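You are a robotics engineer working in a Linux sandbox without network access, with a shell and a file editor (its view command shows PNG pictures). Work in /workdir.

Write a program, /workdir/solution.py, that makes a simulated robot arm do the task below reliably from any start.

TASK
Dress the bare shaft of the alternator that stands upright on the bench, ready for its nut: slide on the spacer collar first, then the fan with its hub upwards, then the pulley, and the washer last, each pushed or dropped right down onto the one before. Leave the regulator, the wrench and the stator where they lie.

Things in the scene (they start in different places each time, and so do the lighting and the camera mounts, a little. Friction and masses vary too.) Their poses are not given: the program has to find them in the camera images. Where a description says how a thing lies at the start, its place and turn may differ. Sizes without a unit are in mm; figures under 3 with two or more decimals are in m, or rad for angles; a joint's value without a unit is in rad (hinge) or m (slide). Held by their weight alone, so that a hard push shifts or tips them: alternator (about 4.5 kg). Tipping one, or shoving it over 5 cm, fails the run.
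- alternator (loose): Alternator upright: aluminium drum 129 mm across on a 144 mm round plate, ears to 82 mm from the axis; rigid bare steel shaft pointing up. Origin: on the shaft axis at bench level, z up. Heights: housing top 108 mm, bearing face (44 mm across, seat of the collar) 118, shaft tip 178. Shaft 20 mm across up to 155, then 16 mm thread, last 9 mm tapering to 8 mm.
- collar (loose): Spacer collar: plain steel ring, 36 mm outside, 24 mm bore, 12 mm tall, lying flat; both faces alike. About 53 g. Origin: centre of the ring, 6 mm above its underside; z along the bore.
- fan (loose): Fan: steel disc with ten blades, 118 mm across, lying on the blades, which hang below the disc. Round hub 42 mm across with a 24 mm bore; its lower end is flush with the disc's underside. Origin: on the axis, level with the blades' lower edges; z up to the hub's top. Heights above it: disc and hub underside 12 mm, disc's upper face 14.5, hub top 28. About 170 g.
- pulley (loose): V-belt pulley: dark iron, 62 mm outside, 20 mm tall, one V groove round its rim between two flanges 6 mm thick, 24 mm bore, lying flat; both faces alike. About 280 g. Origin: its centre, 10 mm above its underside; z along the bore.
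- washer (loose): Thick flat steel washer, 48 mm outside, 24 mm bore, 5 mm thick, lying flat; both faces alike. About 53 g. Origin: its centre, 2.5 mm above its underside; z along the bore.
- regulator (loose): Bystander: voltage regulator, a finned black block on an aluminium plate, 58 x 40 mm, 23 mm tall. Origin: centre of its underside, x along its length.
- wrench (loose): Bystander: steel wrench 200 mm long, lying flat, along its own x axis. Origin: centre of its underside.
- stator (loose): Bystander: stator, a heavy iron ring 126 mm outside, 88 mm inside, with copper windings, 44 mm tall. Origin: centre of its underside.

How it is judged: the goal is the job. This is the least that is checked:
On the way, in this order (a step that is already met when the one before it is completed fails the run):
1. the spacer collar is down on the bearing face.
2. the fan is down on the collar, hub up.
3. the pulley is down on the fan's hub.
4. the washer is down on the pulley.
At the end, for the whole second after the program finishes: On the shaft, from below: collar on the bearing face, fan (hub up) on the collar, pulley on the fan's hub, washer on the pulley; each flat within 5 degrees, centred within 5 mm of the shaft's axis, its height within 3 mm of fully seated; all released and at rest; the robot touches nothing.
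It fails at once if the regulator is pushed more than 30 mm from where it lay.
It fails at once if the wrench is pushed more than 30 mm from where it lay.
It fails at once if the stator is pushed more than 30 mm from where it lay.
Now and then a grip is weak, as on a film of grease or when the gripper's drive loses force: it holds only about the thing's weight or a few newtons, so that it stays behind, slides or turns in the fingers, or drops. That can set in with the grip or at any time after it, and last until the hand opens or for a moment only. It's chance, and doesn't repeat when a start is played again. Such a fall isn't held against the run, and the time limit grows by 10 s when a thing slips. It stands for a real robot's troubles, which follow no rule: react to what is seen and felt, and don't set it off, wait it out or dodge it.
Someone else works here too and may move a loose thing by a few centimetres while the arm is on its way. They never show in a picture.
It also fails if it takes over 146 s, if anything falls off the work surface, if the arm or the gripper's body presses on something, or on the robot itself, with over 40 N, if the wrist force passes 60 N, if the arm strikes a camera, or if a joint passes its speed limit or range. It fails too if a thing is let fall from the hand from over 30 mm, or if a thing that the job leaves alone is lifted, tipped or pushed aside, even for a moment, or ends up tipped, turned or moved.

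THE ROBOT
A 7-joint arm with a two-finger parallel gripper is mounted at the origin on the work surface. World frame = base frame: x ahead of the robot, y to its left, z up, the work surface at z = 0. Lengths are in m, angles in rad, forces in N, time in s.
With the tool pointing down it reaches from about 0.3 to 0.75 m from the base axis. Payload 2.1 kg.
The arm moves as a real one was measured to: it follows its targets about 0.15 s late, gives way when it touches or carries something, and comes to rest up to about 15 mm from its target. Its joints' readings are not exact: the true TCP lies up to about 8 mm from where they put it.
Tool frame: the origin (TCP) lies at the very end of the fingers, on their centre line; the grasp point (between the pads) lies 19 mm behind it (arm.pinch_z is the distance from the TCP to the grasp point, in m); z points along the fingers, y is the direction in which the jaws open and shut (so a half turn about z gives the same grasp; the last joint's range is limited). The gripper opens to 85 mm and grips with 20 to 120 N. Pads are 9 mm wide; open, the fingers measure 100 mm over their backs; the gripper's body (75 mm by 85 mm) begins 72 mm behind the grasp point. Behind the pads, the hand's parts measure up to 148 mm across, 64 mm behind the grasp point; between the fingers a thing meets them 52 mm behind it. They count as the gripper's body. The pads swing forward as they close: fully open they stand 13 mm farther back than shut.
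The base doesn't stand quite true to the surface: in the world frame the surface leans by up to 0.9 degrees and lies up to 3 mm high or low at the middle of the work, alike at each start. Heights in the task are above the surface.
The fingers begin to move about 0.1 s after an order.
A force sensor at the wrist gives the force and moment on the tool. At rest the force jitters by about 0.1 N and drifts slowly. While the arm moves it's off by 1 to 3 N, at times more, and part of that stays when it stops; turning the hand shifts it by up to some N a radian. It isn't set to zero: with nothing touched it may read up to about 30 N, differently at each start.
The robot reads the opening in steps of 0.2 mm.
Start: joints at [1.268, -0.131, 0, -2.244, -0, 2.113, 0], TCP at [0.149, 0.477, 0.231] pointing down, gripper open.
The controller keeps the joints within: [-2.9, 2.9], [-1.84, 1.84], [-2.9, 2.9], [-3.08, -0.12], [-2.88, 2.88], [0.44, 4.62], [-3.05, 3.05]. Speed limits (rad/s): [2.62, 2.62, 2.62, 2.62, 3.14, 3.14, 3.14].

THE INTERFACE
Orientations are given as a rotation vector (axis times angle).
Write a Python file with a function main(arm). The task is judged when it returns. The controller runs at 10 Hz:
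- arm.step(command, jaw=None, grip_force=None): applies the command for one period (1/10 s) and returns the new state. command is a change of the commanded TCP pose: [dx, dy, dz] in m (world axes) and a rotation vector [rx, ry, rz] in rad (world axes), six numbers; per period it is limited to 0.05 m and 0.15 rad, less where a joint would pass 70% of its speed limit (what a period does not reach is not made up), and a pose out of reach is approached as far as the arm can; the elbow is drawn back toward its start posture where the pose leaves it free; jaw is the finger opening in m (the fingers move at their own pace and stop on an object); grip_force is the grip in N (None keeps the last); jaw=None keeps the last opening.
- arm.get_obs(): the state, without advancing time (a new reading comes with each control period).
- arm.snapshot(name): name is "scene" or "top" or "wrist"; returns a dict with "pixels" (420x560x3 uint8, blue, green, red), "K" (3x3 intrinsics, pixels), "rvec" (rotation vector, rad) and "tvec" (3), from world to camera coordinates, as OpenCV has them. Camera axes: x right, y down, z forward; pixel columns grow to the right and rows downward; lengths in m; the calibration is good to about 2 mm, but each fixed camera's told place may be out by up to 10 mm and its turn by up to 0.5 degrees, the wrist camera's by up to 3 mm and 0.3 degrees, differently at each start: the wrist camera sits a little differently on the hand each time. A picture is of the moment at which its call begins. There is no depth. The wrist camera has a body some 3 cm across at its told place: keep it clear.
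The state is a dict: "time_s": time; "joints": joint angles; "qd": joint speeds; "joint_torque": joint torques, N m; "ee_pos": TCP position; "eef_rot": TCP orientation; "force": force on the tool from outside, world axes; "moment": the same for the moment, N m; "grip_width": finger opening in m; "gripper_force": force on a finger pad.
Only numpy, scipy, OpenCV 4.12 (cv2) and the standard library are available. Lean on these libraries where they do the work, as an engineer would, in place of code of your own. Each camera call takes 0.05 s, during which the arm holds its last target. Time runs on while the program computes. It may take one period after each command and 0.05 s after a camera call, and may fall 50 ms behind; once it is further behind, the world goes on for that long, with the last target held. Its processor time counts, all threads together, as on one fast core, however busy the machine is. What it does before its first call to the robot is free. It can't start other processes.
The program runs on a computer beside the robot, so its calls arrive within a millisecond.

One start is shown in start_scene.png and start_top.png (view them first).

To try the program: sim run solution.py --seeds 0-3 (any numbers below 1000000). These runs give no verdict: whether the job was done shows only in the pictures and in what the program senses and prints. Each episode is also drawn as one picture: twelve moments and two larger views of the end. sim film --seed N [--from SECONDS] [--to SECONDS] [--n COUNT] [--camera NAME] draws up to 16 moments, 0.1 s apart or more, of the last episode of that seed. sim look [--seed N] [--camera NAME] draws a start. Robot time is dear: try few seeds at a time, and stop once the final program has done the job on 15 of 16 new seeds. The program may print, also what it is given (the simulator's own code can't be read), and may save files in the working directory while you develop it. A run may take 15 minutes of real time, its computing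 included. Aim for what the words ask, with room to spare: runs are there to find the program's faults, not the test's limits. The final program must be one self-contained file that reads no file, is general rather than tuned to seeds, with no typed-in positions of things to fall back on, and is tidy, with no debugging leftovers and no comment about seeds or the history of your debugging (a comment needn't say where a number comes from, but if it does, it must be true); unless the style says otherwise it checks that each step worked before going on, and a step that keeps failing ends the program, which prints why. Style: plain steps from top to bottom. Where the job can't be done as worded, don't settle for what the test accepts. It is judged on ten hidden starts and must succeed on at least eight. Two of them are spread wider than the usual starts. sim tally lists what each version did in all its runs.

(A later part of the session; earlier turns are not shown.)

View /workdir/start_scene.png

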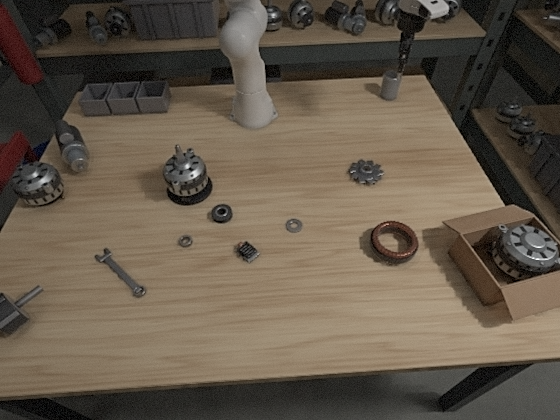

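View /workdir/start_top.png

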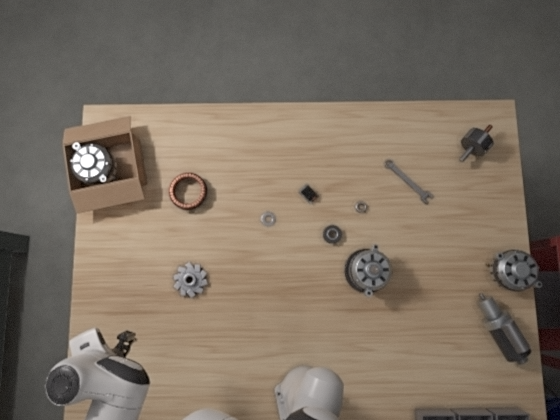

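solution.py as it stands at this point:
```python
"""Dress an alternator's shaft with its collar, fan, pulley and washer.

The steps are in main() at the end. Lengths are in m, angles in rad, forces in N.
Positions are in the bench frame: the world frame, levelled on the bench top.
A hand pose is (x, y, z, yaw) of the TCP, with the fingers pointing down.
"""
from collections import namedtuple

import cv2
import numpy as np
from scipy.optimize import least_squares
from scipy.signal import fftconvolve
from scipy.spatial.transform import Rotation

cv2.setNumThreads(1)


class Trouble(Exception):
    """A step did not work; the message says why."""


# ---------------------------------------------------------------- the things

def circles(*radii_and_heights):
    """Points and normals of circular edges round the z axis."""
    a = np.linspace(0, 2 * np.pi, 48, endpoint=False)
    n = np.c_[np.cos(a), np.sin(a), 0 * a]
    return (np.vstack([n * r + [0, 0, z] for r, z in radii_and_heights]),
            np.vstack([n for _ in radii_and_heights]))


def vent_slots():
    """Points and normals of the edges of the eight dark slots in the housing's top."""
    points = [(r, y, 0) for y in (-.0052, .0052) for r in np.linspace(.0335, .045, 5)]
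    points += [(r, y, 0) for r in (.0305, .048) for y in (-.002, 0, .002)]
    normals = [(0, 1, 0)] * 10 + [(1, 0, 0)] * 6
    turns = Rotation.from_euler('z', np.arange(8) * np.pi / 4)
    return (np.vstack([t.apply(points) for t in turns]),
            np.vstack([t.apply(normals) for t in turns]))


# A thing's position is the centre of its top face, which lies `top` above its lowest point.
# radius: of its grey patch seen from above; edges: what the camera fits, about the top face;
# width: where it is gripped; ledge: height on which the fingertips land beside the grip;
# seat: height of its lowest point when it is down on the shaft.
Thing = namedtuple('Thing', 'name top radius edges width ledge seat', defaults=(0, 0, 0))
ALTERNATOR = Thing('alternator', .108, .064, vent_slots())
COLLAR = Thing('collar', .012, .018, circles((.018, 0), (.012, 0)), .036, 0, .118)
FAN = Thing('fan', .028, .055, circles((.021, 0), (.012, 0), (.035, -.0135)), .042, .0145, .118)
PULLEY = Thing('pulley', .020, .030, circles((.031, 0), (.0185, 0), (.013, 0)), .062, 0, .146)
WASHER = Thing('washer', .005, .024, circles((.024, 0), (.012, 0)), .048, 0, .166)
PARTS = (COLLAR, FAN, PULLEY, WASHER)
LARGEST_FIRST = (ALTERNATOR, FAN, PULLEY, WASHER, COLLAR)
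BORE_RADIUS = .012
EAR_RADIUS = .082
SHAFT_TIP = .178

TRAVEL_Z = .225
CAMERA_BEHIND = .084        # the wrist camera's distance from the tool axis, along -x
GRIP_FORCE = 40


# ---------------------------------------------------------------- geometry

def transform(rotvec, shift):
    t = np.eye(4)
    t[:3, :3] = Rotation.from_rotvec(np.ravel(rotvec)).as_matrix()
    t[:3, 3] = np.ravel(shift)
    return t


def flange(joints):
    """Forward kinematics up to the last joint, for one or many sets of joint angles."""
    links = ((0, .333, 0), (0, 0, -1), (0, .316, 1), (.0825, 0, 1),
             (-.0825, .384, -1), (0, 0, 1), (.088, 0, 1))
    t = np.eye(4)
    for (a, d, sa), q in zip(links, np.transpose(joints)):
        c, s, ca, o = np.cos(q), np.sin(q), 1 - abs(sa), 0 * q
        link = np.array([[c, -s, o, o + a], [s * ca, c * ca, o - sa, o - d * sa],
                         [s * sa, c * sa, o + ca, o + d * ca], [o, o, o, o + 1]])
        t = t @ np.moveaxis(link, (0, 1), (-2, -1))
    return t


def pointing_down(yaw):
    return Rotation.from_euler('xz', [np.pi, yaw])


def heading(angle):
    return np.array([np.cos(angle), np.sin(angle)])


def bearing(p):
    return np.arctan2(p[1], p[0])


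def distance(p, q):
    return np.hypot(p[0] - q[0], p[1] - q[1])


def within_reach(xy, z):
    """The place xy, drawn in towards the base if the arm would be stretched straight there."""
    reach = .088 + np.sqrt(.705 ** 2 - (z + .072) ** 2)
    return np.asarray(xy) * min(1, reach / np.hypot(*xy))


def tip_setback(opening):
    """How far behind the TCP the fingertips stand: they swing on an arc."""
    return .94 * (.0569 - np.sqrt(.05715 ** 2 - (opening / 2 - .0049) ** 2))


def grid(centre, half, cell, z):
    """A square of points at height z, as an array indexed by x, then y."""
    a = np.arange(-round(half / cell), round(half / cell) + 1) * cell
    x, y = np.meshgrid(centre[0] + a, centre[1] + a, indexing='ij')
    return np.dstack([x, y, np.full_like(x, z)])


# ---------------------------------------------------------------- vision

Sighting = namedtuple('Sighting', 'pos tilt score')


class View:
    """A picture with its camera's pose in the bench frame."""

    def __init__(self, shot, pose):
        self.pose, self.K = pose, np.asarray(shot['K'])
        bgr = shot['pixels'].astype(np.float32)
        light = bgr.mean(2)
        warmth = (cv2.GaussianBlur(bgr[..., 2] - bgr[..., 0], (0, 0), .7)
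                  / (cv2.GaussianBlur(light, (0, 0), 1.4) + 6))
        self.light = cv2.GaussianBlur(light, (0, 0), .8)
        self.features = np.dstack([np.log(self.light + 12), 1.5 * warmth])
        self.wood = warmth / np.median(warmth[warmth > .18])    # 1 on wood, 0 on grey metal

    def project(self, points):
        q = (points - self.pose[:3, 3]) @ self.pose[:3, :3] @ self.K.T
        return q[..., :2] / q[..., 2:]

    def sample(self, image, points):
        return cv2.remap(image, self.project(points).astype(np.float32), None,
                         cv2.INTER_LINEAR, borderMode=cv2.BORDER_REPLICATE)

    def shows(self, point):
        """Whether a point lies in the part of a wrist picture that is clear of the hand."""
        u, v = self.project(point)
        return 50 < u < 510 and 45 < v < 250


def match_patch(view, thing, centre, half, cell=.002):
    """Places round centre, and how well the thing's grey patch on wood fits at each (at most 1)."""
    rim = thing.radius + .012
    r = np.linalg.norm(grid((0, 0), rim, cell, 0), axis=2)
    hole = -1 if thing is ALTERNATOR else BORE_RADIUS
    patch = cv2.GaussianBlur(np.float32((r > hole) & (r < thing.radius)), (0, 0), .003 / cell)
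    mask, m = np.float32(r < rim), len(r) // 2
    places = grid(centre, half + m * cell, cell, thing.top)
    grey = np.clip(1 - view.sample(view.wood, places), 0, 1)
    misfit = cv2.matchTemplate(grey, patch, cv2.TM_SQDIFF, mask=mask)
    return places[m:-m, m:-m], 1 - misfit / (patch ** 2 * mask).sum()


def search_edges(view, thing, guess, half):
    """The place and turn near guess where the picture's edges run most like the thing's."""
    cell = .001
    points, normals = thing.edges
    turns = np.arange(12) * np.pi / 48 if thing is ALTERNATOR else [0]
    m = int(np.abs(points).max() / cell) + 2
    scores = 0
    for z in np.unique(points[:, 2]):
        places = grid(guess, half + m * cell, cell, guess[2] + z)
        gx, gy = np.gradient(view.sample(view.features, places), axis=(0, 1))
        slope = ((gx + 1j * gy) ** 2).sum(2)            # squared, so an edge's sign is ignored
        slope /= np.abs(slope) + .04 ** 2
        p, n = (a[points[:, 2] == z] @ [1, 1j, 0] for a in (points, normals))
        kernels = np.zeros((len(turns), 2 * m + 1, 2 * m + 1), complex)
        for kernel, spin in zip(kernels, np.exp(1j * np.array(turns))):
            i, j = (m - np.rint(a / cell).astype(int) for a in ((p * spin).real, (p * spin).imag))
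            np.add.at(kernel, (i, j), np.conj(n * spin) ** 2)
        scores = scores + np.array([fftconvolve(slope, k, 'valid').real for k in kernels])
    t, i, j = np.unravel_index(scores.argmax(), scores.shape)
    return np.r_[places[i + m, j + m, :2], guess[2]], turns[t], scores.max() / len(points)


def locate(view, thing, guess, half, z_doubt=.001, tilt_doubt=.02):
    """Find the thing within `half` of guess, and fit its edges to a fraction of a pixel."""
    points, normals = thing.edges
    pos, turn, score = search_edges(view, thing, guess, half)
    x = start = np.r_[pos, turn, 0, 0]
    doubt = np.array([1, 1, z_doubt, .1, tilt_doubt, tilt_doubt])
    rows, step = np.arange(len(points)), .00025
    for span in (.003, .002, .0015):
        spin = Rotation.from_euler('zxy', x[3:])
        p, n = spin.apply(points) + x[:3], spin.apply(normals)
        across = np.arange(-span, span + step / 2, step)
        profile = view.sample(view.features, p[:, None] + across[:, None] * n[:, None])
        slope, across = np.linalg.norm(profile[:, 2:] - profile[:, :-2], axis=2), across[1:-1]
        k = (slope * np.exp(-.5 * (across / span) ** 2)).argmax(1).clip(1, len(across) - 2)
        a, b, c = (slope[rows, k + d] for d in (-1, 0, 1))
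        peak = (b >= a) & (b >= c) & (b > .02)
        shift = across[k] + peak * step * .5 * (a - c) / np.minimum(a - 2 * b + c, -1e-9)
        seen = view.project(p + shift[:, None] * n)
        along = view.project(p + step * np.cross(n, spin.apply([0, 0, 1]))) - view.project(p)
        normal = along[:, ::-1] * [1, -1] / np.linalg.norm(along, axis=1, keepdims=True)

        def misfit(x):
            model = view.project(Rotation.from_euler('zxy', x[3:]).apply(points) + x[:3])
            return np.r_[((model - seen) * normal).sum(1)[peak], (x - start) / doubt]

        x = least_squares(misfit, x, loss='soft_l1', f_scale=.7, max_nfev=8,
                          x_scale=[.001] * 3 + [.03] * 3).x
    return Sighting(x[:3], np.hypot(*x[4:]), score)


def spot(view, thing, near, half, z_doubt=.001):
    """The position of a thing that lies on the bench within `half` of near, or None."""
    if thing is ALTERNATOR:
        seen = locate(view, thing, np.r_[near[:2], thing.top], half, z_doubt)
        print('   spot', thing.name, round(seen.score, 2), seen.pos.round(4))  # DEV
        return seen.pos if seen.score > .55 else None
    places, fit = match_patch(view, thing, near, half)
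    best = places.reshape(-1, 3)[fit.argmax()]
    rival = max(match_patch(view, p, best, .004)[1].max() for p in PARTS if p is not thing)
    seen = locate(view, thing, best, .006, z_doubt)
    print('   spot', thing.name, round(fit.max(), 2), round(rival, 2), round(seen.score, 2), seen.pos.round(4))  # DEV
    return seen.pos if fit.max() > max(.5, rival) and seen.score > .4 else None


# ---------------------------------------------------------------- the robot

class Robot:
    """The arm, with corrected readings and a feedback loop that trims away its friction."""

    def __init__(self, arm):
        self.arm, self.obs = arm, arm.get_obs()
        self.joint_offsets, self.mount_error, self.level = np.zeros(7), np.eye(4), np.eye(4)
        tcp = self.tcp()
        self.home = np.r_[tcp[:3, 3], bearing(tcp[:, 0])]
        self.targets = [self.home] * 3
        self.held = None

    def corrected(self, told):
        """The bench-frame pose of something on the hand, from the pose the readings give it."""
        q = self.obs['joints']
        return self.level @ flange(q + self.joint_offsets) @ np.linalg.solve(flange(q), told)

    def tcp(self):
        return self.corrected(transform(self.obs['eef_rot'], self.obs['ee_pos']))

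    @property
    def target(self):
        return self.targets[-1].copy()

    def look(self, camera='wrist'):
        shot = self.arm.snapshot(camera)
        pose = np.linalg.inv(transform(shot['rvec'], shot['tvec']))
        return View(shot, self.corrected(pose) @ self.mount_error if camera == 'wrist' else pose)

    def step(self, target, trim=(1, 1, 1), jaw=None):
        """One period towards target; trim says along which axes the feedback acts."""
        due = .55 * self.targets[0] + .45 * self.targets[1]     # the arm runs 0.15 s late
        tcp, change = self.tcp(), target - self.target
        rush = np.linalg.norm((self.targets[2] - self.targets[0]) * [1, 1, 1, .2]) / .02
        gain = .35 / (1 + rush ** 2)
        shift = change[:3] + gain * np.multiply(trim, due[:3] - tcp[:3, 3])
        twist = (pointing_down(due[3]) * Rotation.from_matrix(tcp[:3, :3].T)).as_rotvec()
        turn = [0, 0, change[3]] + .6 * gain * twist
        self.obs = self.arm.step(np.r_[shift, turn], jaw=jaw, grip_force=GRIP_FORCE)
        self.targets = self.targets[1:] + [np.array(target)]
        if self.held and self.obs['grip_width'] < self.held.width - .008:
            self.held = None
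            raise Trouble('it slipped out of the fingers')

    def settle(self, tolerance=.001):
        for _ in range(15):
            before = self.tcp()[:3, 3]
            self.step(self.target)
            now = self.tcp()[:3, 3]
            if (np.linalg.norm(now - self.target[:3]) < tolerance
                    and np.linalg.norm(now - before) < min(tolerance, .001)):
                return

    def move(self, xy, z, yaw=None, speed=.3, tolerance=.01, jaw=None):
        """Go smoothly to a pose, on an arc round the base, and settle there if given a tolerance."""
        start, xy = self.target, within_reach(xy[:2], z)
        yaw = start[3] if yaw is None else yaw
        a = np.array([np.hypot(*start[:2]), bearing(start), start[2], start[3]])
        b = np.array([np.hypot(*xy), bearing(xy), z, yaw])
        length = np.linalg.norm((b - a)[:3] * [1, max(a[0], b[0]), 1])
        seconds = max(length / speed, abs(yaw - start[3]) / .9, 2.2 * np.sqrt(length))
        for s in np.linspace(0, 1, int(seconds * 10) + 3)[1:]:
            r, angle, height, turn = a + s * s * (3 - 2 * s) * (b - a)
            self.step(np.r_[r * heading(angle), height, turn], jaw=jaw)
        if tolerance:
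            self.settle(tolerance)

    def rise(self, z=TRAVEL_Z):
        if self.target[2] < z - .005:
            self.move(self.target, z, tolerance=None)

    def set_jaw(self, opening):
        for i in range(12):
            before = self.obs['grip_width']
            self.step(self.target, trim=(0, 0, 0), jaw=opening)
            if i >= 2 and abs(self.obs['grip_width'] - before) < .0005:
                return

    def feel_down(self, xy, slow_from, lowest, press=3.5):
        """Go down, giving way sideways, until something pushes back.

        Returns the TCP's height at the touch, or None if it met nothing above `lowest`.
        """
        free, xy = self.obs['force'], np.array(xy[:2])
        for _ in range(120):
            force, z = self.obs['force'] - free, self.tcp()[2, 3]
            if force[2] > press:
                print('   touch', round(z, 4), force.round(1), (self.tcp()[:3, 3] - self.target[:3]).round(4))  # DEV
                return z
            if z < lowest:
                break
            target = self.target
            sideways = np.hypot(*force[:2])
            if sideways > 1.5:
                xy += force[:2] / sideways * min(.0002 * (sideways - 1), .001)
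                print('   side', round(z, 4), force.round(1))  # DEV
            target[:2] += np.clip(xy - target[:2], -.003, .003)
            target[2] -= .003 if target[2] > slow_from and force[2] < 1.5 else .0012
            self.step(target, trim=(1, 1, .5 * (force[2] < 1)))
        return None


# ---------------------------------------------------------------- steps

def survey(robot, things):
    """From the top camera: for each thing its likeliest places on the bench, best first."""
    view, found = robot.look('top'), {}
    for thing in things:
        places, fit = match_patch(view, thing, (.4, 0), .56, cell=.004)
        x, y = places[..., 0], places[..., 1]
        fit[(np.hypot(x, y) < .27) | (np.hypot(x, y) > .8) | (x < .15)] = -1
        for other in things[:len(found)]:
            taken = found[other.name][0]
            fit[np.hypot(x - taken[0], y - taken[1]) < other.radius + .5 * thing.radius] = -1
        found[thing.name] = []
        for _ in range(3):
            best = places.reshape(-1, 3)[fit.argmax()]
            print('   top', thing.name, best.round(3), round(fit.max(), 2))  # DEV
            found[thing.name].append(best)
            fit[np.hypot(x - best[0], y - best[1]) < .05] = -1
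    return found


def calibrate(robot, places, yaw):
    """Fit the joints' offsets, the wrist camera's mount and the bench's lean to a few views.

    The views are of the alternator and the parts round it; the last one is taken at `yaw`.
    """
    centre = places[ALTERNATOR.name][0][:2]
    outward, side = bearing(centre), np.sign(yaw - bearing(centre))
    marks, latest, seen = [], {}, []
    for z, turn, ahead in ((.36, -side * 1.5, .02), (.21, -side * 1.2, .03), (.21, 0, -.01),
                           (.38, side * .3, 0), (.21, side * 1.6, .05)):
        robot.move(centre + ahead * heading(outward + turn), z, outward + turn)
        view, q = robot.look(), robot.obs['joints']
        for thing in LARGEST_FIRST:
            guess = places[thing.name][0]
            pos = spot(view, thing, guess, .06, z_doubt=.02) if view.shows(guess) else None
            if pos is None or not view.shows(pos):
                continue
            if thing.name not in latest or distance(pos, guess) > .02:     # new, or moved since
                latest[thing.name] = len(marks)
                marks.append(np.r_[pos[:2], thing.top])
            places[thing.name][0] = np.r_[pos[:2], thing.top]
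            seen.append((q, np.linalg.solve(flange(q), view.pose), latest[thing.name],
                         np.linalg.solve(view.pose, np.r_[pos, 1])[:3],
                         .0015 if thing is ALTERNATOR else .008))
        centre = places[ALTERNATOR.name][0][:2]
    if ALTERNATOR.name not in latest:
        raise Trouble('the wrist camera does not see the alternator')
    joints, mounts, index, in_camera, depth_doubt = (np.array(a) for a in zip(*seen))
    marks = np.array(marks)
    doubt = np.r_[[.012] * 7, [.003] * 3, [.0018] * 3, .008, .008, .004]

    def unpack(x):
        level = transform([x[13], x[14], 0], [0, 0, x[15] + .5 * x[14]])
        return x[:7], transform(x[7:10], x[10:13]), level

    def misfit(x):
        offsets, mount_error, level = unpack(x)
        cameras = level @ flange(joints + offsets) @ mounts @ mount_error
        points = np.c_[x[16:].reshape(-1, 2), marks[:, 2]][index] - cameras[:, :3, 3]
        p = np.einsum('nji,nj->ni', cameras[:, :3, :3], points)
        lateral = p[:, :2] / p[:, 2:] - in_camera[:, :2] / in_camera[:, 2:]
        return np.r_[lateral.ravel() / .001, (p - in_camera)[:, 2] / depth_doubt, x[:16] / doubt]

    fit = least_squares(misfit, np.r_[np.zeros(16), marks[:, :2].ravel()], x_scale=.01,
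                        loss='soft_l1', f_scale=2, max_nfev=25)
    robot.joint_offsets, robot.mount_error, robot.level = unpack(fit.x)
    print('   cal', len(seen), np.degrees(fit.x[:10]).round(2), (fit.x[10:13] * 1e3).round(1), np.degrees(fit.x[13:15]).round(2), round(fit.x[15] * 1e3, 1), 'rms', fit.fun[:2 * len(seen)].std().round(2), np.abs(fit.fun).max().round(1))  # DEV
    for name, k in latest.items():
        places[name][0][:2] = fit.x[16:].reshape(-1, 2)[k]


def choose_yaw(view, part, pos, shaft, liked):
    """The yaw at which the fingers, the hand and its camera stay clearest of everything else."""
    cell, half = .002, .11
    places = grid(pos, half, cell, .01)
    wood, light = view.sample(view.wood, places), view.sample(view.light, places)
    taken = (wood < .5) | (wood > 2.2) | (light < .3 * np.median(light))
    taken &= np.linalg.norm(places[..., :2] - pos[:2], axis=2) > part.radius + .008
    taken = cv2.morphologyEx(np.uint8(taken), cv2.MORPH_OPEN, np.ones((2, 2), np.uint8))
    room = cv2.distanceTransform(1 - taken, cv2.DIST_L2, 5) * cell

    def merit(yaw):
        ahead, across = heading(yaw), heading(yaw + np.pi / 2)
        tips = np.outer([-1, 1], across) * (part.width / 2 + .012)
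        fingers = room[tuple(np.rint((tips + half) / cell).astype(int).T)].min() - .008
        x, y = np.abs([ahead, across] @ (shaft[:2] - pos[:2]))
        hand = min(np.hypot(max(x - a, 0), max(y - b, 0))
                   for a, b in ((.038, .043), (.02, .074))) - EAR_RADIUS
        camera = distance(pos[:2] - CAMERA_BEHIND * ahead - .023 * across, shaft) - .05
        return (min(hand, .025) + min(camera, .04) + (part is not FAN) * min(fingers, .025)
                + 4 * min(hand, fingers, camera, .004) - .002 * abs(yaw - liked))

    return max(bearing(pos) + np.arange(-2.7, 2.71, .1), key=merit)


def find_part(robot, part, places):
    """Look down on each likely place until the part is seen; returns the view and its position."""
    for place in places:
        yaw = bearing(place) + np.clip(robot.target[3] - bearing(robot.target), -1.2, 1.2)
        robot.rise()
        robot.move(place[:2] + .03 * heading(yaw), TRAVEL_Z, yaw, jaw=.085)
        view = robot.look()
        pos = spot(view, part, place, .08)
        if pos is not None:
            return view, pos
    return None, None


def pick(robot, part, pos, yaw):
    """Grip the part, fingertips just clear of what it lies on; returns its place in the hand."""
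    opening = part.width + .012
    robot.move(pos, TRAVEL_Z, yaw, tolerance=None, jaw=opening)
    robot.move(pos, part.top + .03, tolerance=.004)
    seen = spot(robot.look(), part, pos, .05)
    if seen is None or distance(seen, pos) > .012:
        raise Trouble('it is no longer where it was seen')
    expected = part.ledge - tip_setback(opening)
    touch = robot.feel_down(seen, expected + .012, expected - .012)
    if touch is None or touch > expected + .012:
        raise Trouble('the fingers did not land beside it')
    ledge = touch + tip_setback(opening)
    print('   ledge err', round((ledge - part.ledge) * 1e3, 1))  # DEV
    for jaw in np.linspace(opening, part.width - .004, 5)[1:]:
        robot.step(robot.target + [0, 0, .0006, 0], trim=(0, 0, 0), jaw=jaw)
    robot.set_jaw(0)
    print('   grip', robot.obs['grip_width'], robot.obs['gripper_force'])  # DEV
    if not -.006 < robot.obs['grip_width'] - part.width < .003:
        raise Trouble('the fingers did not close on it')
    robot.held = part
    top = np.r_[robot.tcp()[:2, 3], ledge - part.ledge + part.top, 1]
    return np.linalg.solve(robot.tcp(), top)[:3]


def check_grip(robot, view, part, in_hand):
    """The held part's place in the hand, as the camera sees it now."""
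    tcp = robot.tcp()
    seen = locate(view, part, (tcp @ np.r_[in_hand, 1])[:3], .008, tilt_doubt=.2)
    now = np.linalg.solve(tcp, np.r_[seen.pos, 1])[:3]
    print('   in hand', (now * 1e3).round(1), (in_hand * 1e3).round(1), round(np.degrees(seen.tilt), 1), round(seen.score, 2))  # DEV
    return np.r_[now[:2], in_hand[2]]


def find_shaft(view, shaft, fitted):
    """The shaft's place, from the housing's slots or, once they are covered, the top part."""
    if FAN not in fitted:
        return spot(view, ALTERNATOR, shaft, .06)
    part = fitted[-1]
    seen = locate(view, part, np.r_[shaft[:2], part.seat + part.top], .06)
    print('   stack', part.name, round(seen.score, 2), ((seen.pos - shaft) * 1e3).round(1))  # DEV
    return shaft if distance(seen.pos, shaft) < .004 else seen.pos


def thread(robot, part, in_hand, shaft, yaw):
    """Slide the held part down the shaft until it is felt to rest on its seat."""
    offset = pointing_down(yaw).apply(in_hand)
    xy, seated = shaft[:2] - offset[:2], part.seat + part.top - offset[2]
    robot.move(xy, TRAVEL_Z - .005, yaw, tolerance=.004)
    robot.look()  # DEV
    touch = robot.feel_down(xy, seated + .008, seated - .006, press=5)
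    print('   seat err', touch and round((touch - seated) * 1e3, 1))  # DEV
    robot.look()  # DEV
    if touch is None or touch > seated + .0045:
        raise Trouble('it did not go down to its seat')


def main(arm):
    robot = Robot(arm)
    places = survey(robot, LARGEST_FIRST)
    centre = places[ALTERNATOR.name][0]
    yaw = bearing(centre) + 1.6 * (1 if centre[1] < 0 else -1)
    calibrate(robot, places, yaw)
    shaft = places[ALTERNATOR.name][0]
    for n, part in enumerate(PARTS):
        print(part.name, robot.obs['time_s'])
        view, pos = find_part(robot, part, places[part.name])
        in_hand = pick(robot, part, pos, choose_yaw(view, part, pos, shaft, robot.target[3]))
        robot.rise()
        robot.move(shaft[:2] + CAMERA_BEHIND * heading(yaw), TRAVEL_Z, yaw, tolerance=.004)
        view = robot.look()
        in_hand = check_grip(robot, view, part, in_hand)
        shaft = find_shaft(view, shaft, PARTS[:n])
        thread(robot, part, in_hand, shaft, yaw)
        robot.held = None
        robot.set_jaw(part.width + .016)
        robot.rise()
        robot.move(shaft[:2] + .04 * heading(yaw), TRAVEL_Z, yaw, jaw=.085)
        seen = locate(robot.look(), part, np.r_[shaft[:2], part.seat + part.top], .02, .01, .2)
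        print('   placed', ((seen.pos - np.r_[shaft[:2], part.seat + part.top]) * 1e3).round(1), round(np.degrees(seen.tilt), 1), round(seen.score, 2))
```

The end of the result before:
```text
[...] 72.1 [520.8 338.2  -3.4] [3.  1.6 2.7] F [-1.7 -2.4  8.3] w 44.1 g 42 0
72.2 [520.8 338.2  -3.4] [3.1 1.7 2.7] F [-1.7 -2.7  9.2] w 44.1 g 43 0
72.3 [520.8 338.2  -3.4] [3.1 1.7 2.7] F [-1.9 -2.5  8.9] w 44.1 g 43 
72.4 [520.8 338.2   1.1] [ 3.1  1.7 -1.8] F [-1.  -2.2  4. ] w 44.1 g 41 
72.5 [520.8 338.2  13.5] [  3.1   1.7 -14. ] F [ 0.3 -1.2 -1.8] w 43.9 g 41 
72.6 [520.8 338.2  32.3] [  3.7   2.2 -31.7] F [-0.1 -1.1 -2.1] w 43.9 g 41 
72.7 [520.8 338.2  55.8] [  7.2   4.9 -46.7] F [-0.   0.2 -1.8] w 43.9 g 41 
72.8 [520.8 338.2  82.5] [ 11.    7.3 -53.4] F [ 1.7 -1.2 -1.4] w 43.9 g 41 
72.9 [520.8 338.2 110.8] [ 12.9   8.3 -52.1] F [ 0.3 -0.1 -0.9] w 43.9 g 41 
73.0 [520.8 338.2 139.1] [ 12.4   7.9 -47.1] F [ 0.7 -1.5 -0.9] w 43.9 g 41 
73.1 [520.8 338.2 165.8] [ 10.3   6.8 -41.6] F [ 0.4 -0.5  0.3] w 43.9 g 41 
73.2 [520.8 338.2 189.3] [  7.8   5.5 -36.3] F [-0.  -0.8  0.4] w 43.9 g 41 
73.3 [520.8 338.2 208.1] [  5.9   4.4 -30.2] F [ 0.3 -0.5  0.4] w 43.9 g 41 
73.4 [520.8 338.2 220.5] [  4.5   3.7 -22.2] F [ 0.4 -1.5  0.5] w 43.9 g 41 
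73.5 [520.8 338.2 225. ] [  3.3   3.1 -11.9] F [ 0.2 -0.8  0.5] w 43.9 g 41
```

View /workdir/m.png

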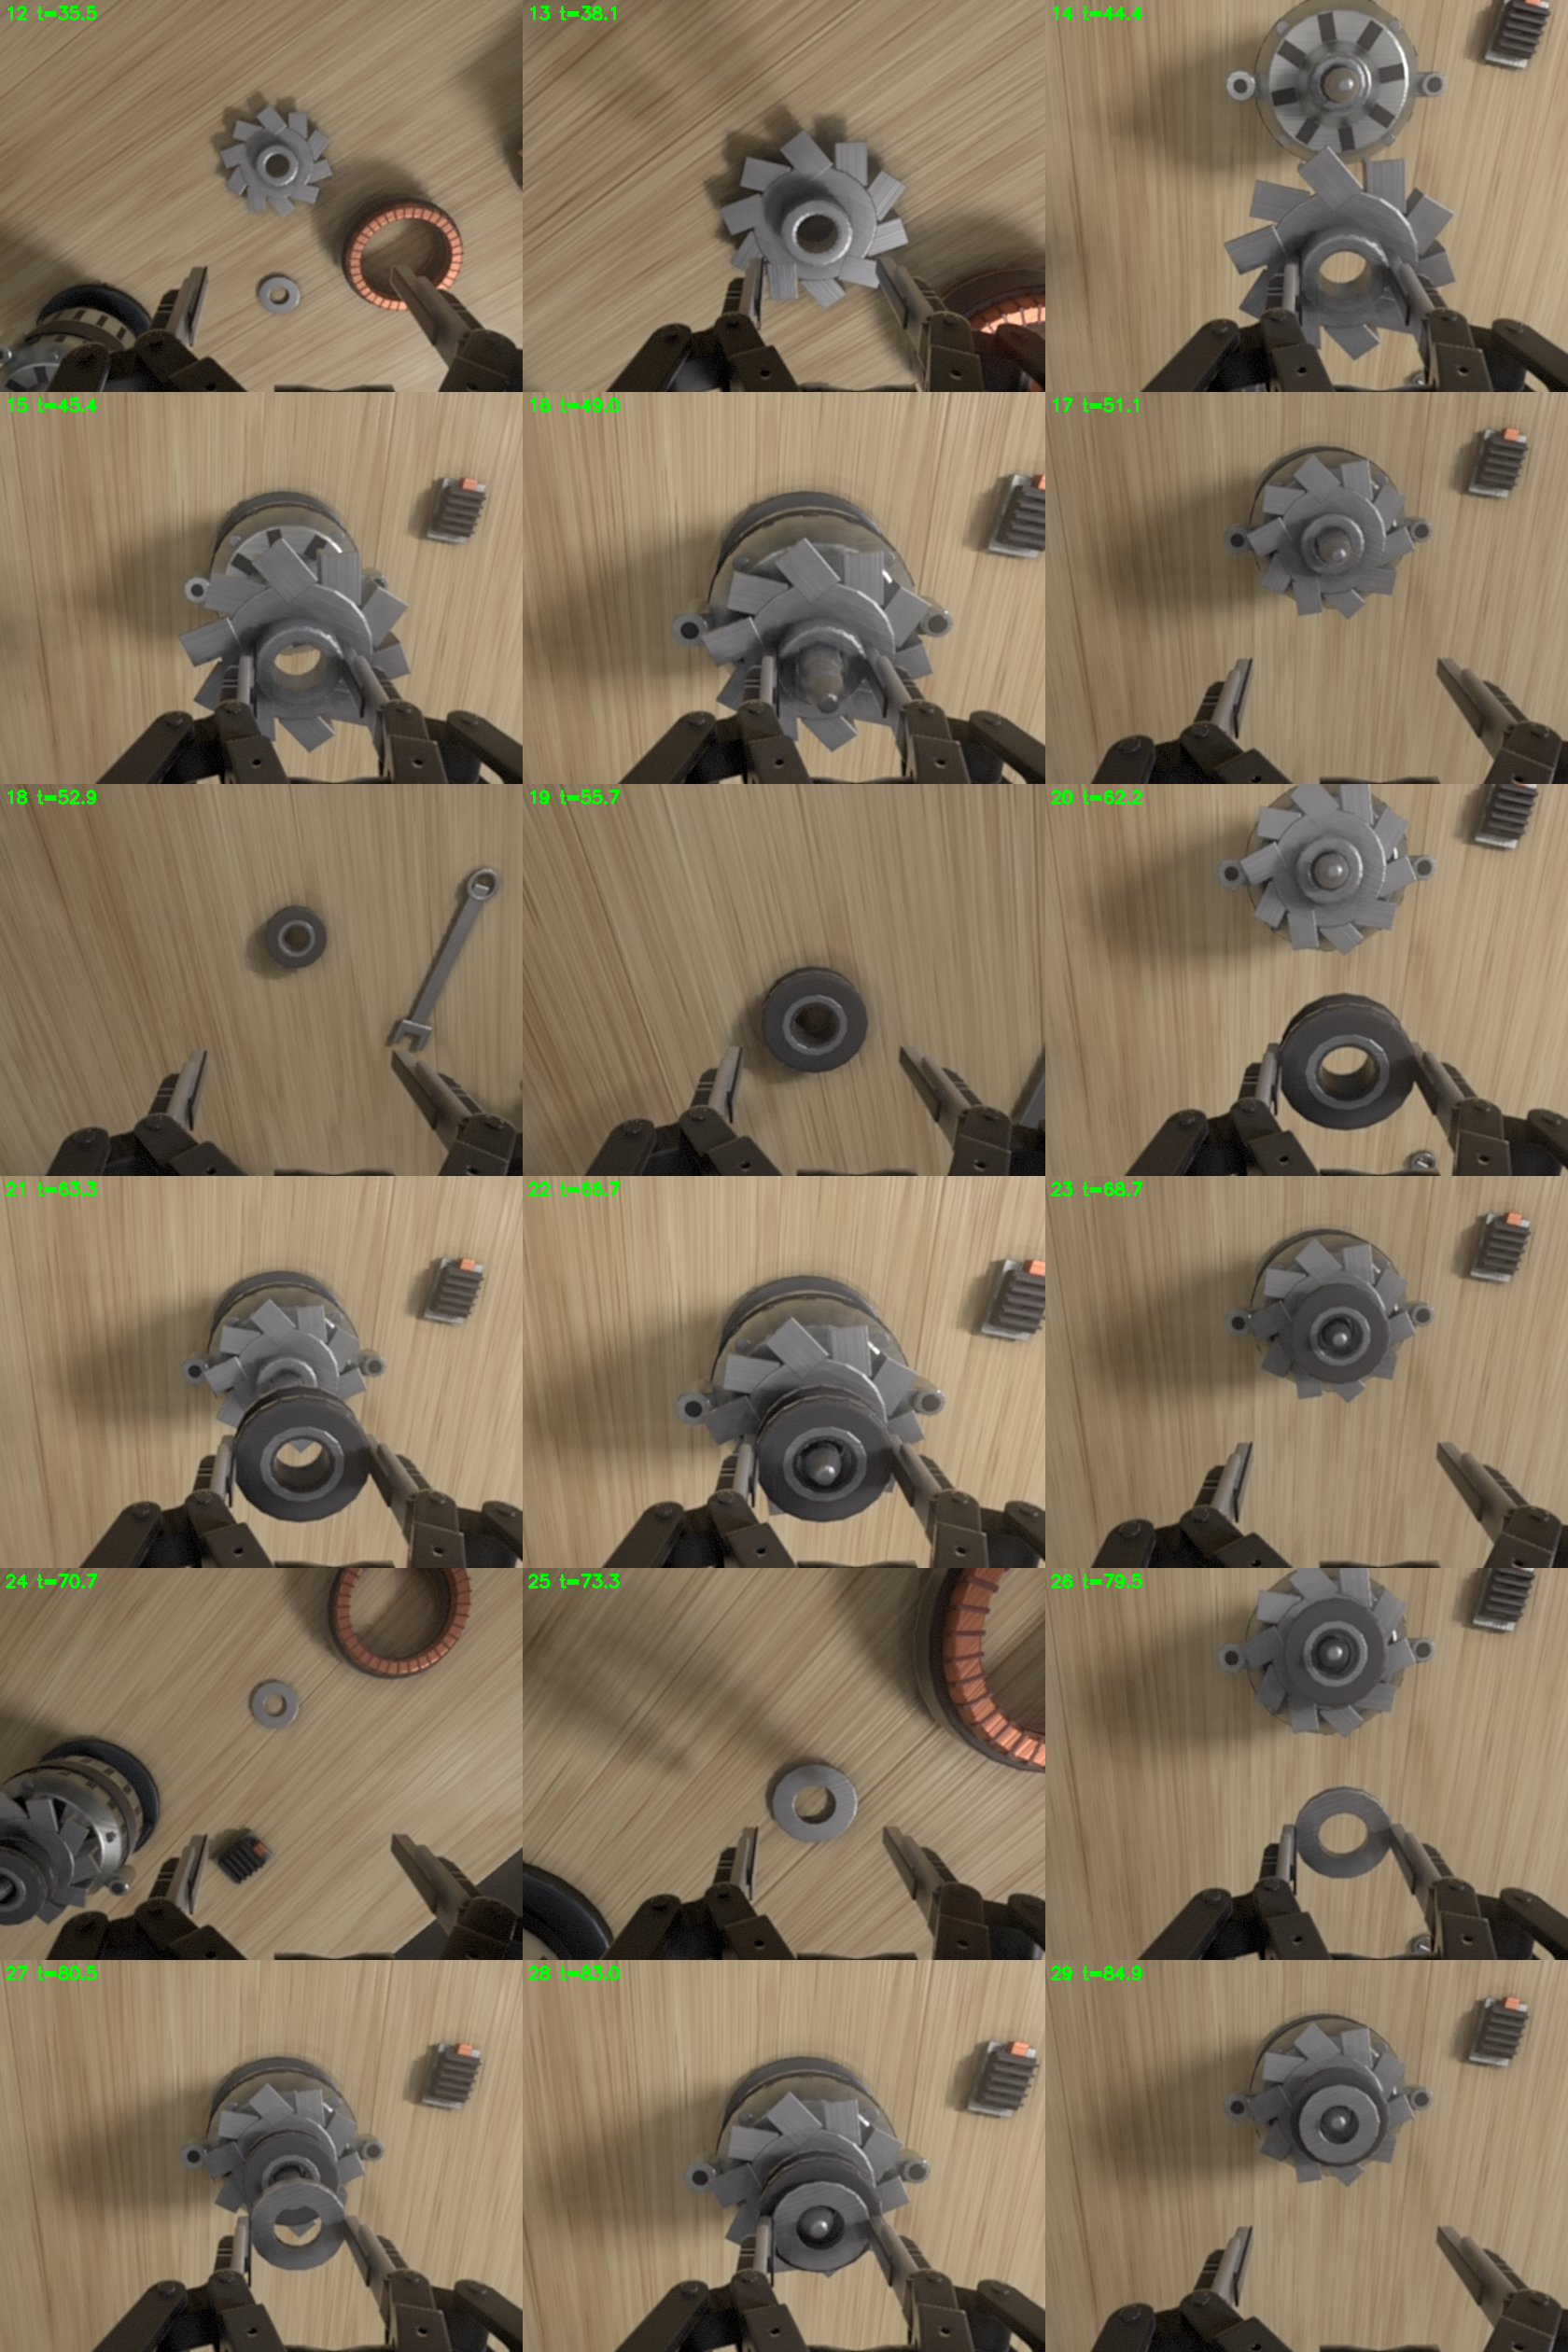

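```bash
cd /workdir; cat > an1.py <<'E'
import pickle,sys,io,contextlib
from solution import *
np.set_printoptions(suppress=True,precision=2,linewidth=200)
for tag,ax in [('7.6692',(.653,.19)),('2.2958',(.558,.018)),('7.0180',(.627,-.19)),('0.5713',(.374,-.357))]:
    log,shots=pickle.load(open(f'rec/{tag}.pkl','rb'));O=[]
    for k,s in enumerate(shots[1:15]):
        sh=s['shot'];pose=np.linalg.inv(transform(sh['rvec'],sh['tvec']));v=View(sh,pose);g=np.r_[ax,.108]
        u=v.project(g)
        if not(60<u[0]<500 and 60<u[1]<290):continue
        x=locate(v,ALTERNATOR,g,.03,.05,.02)
        if x.score<.65:continue
        q=s['obs']['joints'];O.append((q,np.linalg.solve(flange(q),pose),np.linalg.solve(pose,np.r_[x.pos,1])[:3]))
    q,mo,pc=map(np.array,zip(*O))
    for fs,ss in[(1e-6,1e-6),(.03,1e-6),(1e-6,.03),(.03,.03)]:
        def res(x):
            C=transform([x[13],x[14],0],[0,0,x[15]+.5*x[14]])@flange(q+x[:7])@mo@transform(x[7:10],x[10:13])
            p=np.einsum('nji,nj->ni',C[:,:3,:3],np.r_[x[18:20],.108]-C[:,:3,3])
            return np.r_[((p[:,:2]/p[:,2:]*(1+x[16])-pc[:,:2]/pc[:,2:])/.0007).ravel(),(p[:,2]/(1+x[16])/(1+x[17])-pc[:,2])/.0007,x[:18]/np.r_[[.012]*7,[.003]*3,[.0018]*3,.008,.008,.004,fs,ss]]
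        r=least_squares(res,np.r_[np.zeros(18),ax],x_scale=.01);x=r.x;n=len(q)
        print(tag,'cost %.1f'%r.cost,'dq',np.degrees(x[1:7]),'f,s %',x[16:18]*100,'z',round(x[15]*1e3,1),'depth res',r.fun[2*n:3*n]*.7)
    print(pc[:,2]*1e3,sh['K'][0])
# overlays of the fan
ims=[]
for tag in ['7.6692','2.2958','7.0180']:
    log,shots=pickle.load(open(f'rec/{tag}.pkl','rb'))
    for k in (13,14,20):
        s=shots[k];v=View(s['shot'],s['pose'])
        g=(s['tcp']@[0,0,-.0152,1])[:3] if k==14 else np.r_[s['tcp'][:2,3],.028] if k==13 else np.r_[s['pose'][:2,3],.146]
        x=locate(v,FAN,g,.008 if k<20 else .04,.0001);c=v.project(x.pos).astype(int);c=np.maximum(c,80)
        im=cv2.resize(s['shot']['pixels'][c[1]-80:c[1]+80,c[0]-80:c[0]+80],None,fx=3.5,fy=3.5,interpolation=cv2.INTER_CUBIC)
        for p in (v.project(FAN.edges[0]+x.pos)-c+80.5)*3.5-.5: cv2.circle(im,tuple(np.rint(p).astype(int)),1,(0,255,0),-1)
        ims.append(im);print(k,np.linalg.solve(s['tcp'],np.r_[x.pos,1])*1e3,x.score)
cv2.imwrite('m.png',np.vstack([np.hstack(ims[k:k+3]) for k in(0,3,6)]))
E
python3 an1.py
```

View /workdir/m.png

```text
7.6692 cost 63.5 dq [ 1.17 -1.12  1.57  1.57 -0.98  0.65] f,s % [-0. -0.] z 0.4 depth res [-3.89  0.54  0.7  -3.43  0.52 -0.58  1.04  1.08  0.31  0.02]
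7.6692 cost 21.5 dq [ 0.16 -0.33  0.28  1.53 -0.79  0.65] f,s % [-2.96 -0.  ] z -5.8 depth res [-1.77 -0.44 -0.2   0.37 -0.18 -0.62  1.22 -1.24  0.09 -0.03]
7.6692 cost 24.4 dq [ 0.71 -0.78  0.17  1.59 -0.64  0.58] f,s % [-0.   -1.66] z 3.2 depth res [-2.3   0.73  0.62 -1.46  0.85  0.26  1.58  0.35  0.72  0.8 ]
7.6692 cost 12.9 dq [ 0.2  -0.4  -0.13  1.55 -0.64  0.61] f,s % [-1.96 -0.98] z -2.2 depth res [-1.57  0.01  0.06  0.21  0.26 -0.11  1.47 -0.87  0.4   0.45]
[428.17 278.5  289.45 468.82 269.39 276.29 293.02 198.53 287.55 280.56] [406.32   0.   274.86]
2.2958 cost 32.3 dq [ 0.25  0.15  0.63  1.46 -0.7   0.63] f,s % [-0. -0.] z -1.8 depth res [-1.87  0.3   0.79 -3.67  1.21  0.26  1.26  0.9   0.41]
2.2958 cost 10.3 dq [ 0.06 -0.4  -0.04  1.48 -0.51  0.62] f,s % [-2.55 -0.  ] z -4.9 depth res [-0.44 -0.25  0.2  -0.42  0.19 -0.58  0.75  0.28 -0.39]
2.2958 cost 12.9 dq [ 0.1   0.5  -0.77  1.45 -0.58  0.47] f,s % [-0.   -1.94] z 1.8 depth res [-0.55  0.04  0.1  -1.41  1.    0.29  0.75  0.5   0.37]
2.2958 cost 7.2 dq [ 0.04 -0.03 -0.56  1.46 -0.51  0.54] f,s % [-1.72 -1.03] z -2.0 depth res [-0.2  -0.21  0.03 -0.29  0.41 -0.28  0.65  0.26 -0.15]
[414.35 277.46 288.4  455.22 267.95 278.35 294.85 288.56 273.99] [406.32   0.   274.86]
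7.0180 cost 45.6 dq [ 0.89  0.04  1.19  1.49 -0.62  0.52] f,s % [-0. -0.] z -0.4 depth res [-1.17  1.08  0.96 -5.07  0.38  1.04  0.16  0.39  1.05]
7.0180 cost 14.2 dq [ 0.46  0.24  0.4   1.36 -0.52  0.49] f,s % [-2.73 -0.  ] z -5.2 depth res [ 1.26  0.01  0.28 -1.4  -0.61  0.03 -0.4  -0.41 -0.19]
7.0180 cost 16.2 dq [ 0.06  0.77 -0.49  1.4  -0.46  0.5 ] f,s % [-0.   -2.04] z -1.6 depth res [ 0.13  0.89  0.91 -2.34  0.45  0.71  0.15  0.22  0.26]
7.0180 cost 8.6 dq [ 0.14  0.58 -0.27  1.36 -0.47  0.49] f,s % [-1.77 -1.16] z -4.2 depth res [ 1.14  0.28  0.49 -1.15 -0.22  0.2  -0.21 -0.22 -0.2 ]
[428.65 273.8  288.99 462.25 272.94 277.45 296.54 287.4  274.29] [406.32   0.   274.86]
0.5713 cost 28.9 dq [ 0.15 -0.01  0.81  1.48 -0.53  0.49] f,s % [-0. -0.] z -2.5 depth res [-0.84  2.36  1.18 -3.4   0.45]
0.5713 cost 9.1 dq [ 0.07 -0.8  -0.44  1.32 -0.42  0.63] f,s % [-2.77 -0.  ] z -2.4 depth res [ 0.56  1.09 -0.27 -0.76 -0.98]
0.5713 cost 10.5 dq [-0.69  0.1  -0.9   1.31 -0.59  0.29] f,s % [-0.  -2.3] z -3.3 depth res [ 0.01  1.77 -0.05 -0.98 -0.18]
0.5713 cost 7.4 dq [-0.31 -0.45 -0.81  1.3  -0.49  0.49] f,s % [-1.76 -1.13] z -2.9 depth res [ 0.46  1.26 -0.34 -0.54 -0.76]
[435.18 276.16 292.45 454.26 275.85] [406.32   0.   274.86]
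13 [   0.81    1.74   32.97 1000.  ] 0.6289733718913367
14 [  -0.27    0.01  -15.3  1000.  ] 0.5693709532474807
20 [ -81.78   -1.56   78.75 1000.  ] 0.5465754632089873
13 [  -2.61   -1.71   31.21 1000.  ] 0.5941182911480872
14 [  -1.54    0.54  -15.22 1000.  ] 0.5125038392498449
20 [ -83.32    2.79   78.4  1000.  ] 0.5183249779302463
13 [  -2.03   -3.62   32.06 1000.  ] 0.616554694068886
14 [  -0.9     0.07  -15.22 1000.  ] 0.5266255349944073
20 [ -82.44   -0.21   78.31 1000.  ] 0.5239346077405727
```

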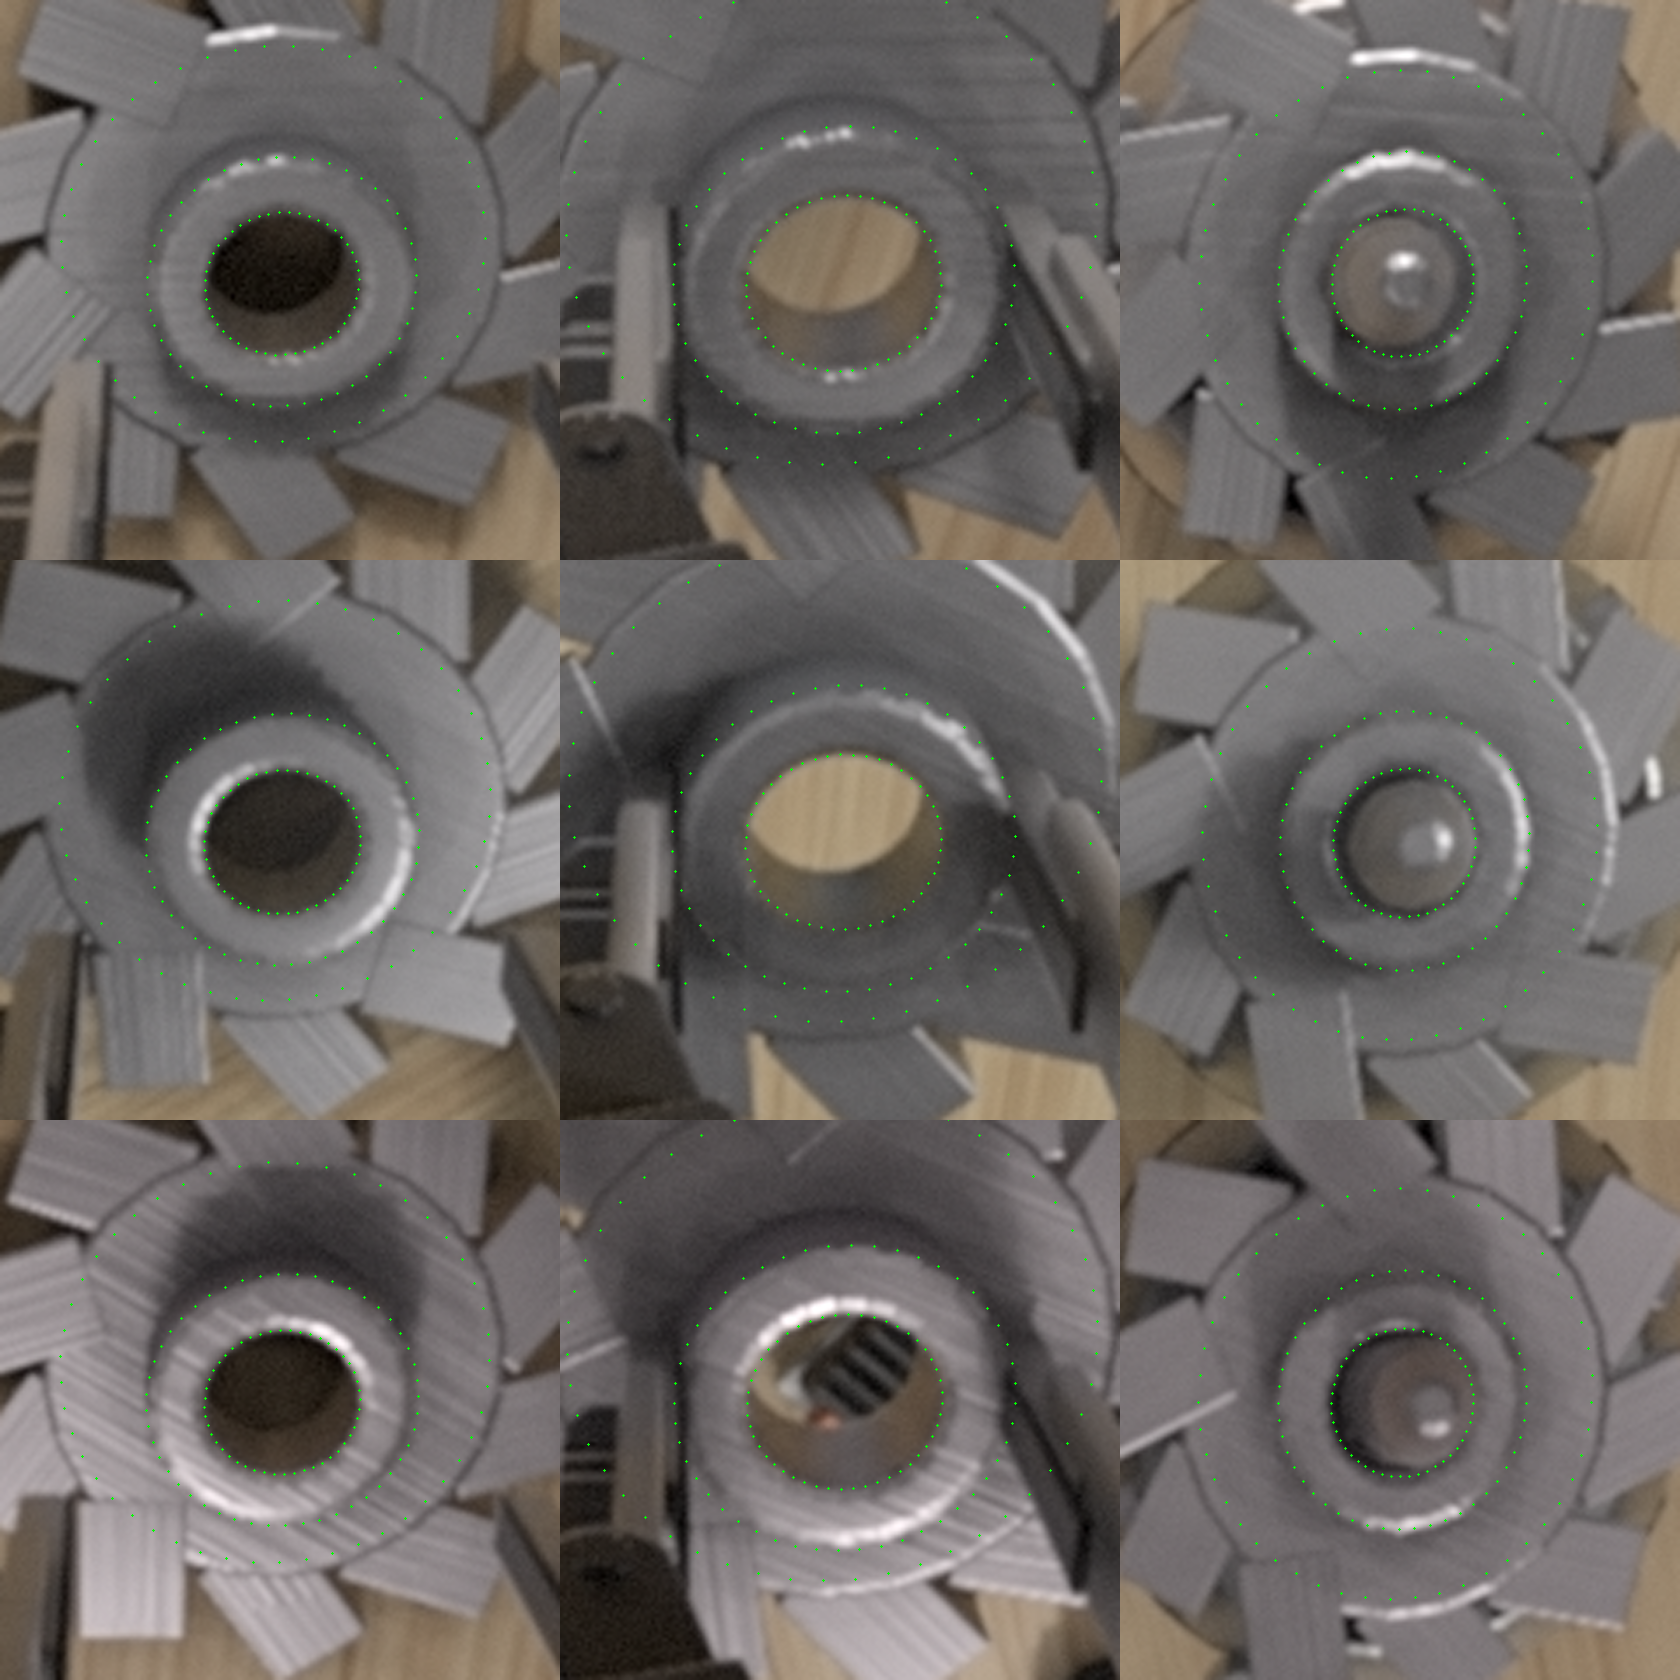

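```bash
cd /workdir; sed -i 's/circles((.021, 0), (.012, 0), (.035, -.0135))/circles((.0205, 0), (.0122, 0), (.0368, -.0135))/' solution.py; cat > an2.py <<'E'
import pickle,sys,io,contextlib
from solution import *
np.set_printoptions(suppress=True,precision=2,linewidth=200)
D={'7.6692':dict(alternator=(.6494,.1938),collar=(.604,-.153),fan=(.552,.059),pulley=(.471,-.186),washer=(.52,.338)),
'2.2958':dict(alternator=(.5574,.021),collar=(.588,-.103),fan=(.501,.323),pulley=(.516,-.34),washer=(.634,.2355)),
'7.0180':dict(alternator=(.6255,-.19),collar=(.503,-.016),fan=(.46,.214),pulley=(.582,.171),washer=(.463,-.34))}
last=dict(alternator=14,collar=7,fan=13,pulley=19,washer=25)
for tag,P in D.items():
    log,shots=pickle.load(open(f'rec/{tag}.pkl','rb'));O=[]
    for k,s in enumerate(shots):
      if k==0: continue
      sh=s['shot'];pose=np.linalg.inv(transform(sh['rvec'],sh['tvec']));v=View(sh,pose)
      for j,t in enumerate(LARGEST_FIRST):
        g=np.r_[P[t.name],t.top];u=v.project(g)
        if k>last[t.name] or (tag=='7.0180' and j==4 and k<4) or not(45<u[0]<515 and 40<u[1]<285):continue
        x=locate(v,t,g,.03,.03,.02)
        if x.score<(.7 if t is not FAN else .55):continue
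        q=s['obs']['joints'];O.append((q,np.linalg.solve(flange(q),pose),np.linalg.solve(pose,np.r_[x.pos,1])[:3],j))
    q,mo,pc,J=map(np.array,zip(*O));top=np.array([t.top for t in LARGEST_FIRST])
    for fs,ks in[(1e-6,1e-6),(.03,1e-6),(1e-6,.2),(.03,.2)]:
        def res(x):
            C=transform([x[13],x[14],0],[0,0,x[15]+.5*x[14]])@flange(q+x[:7])@mo@transform(x[7:10],x[10:13])
            p=np.einsum('nji,nj->ni',C[:,:3,:3],np.c_[x[23:].reshape(5,2),top][J]-C[:,:3,3]);n=p[:,:2]/p[:,2:];r2=(n*n).sum(1)
            return np.r_[((n*((1+x[16])*(1+x[17]*r2))[:,None]-pc[:,:2]/pc[:,2:])/.0007).ravel(),(p[:,2]/(1+x[16])/(1+2*x[17]*r2)/(1+x[18:23][J])-pc[:,2])/np.where(J==0,.001,.004),x[:23]/np.r_[[.012]*7,[.003]*3,[.0018]*3,.008,.008,.004,fs,ks,[.02]*5]]
        r=least_squares(res,np.r_[np.zeros(23),np.ravel([P[t.name] for t in LARGEST_FIRST])],x_scale=.01,loss='soft_l1',f_scale=2);x=r.x;n=len(q)
        print(tag,n,'cost %.1f'%r.cost,'dq',np.degrees(x[1:7]),'mnt',np.degrees(x[7:10]),x[10:13]*1e3,'f,k %',x[16:18]*100,'sc',x[18:23]*100,'lean',np.degrees(x[13:15]),round(x[15]*1e3,1))
E
python3 an2.py
```

```text
7.6692 30 cost 30.0 dq [ 0.3  -0.27 -0.15  1.46 -0.6   0.61] mnt [0.07 0.21 0.09] [-0.2  -2.02 -0.86] f,k % [-0. -0.] sc [-1.33 -2.45  0.12 -1.8  -2.6 ] lean [0.33 0.34] 1.8
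7.6692 30 cost 24.2 dq [ 0.04 -0.18 -0.21  1.46 -0.54  0.57] mnt [0.05 0.2  0.09] [-0.14 -1.72 -0.09] f,k % [-0.86 -0.  ] sc [-1.2  -2.2   0.36 -1.5  -2.26] lean [0.23 0.48] -1.7
7.6692 30 cost 28.4 dq [ 0.27 -0.35 -0.09  1.49 -0.62  0.59] mnt [0.04 0.2  0.09] [-0.15 -2.21 -0.75] f,k % [-0.   -0.83] sc [-1.37 -2.39  0.11 -1.69 -2.33] lean [0.33 0.32] 0.7
7.6692 30 cost 23.9 dq [ 0.04 -0.23 -0.17  1.48 -0.55  0.57] mnt [0.04 0.2  0.09] [-0.13 -1.83 -0.1 ] f,k % [-0.79 -0.38] sc [-1.22 -2.19  0.33 -1.47 -2.16] lean [0.24 0.46] -2.0
2.2958 22 cost 19.3 dq [-0.03 -0.39 -0.61  1.41 -0.45  0.69] mnt [0.14 0.05 0.02] [ 3.07 -1.29 -0.64] f,k % [-0.  0.] sc [-0.97 -1.29 -0.27 -1.72 -1.87] lean [ 0.28 -0.11] 1.8
2.2958 22 cost 15.5 dq [-0.08 -0.32 -0.66  1.41 -0.46  0.66] mnt [0.1  0.03 0.01] [ 3.24 -0.87  0.25] f,k % [-0.92  0.  ] sc [-1.02 -1.29 -0.15 -1.54 -1.68] lean [0.24 0.16] -0.1
2.2958 22 cost 19.3 dq [-0.04 -0.39 -0.6   1.41 -0.45  0.69] mnt [0.14 0.05 0.02] [ 3.05 -1.3  -0.66] f,k % [-0.    0.14] sc [-0.96 -1.27 -0.27 -1.73 -1.87] lean [ 0.29 -0.12] 1.8
2.2958 22 cost 14.9 dq [-0.11 -0.34 -0.64  1.39 -0.46  0.66] mnt [0.1  0.05 0.02] [ 3.1  -0.89  0.25] f,k % [-1.02  0.86] sc [-0.96 -1.13 -0.15 -1.58 -1.63] lean [0.29 0.14] -0.5
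7.0180 22 cost 20.2 dq [-0.   -0.1  -0.22  1.4  -0.51  0.55] mnt [0.13 0.16 0.07] [ 0.59 -0.4  -0.17] f,k % [-0. -0.] sc [-1.26 -0.89 -0.53 -1.55 -3.44] lean [0.44 0.81] 0.3
7.0180 22 cost 19.7 dq [-0.02 -0.16 -0.24  1.39 -0.49  0.57] mnt [0.12 0.16 0.07] [ 0.57 -0.3   0.09] f,k % [-0.3 -0. ] sc [-1.2  -0.86 -0.46 -1.52 -3.36] lean [0.47 0.75] -0.4
7.0180 22 cost 20.1 dq [-0.01 -0.09 -0.22  1.39 -0.51  0.55] mnt [0.13 0.16 0.07] [ 0.61 -0.43 -0.05] f,k % [-0.   -0.31] sc [-1.29 -0.93 -0.51 -1.51 -3.39] lean [0.45 0.8 ] 0.2
7.0180 22 cost 19.7 dq [-0.02 -0.16 -0.23  1.38 -0.49  0.57] mnt [0.12 0.16 0.07] [ 0.58 -0.32  0.1 ] f,k % [-0.28 -0.08] sc [-1.21 -0.87 -0.46 -1.51 -3.36] lean [0.47 0.75] -0.3
```

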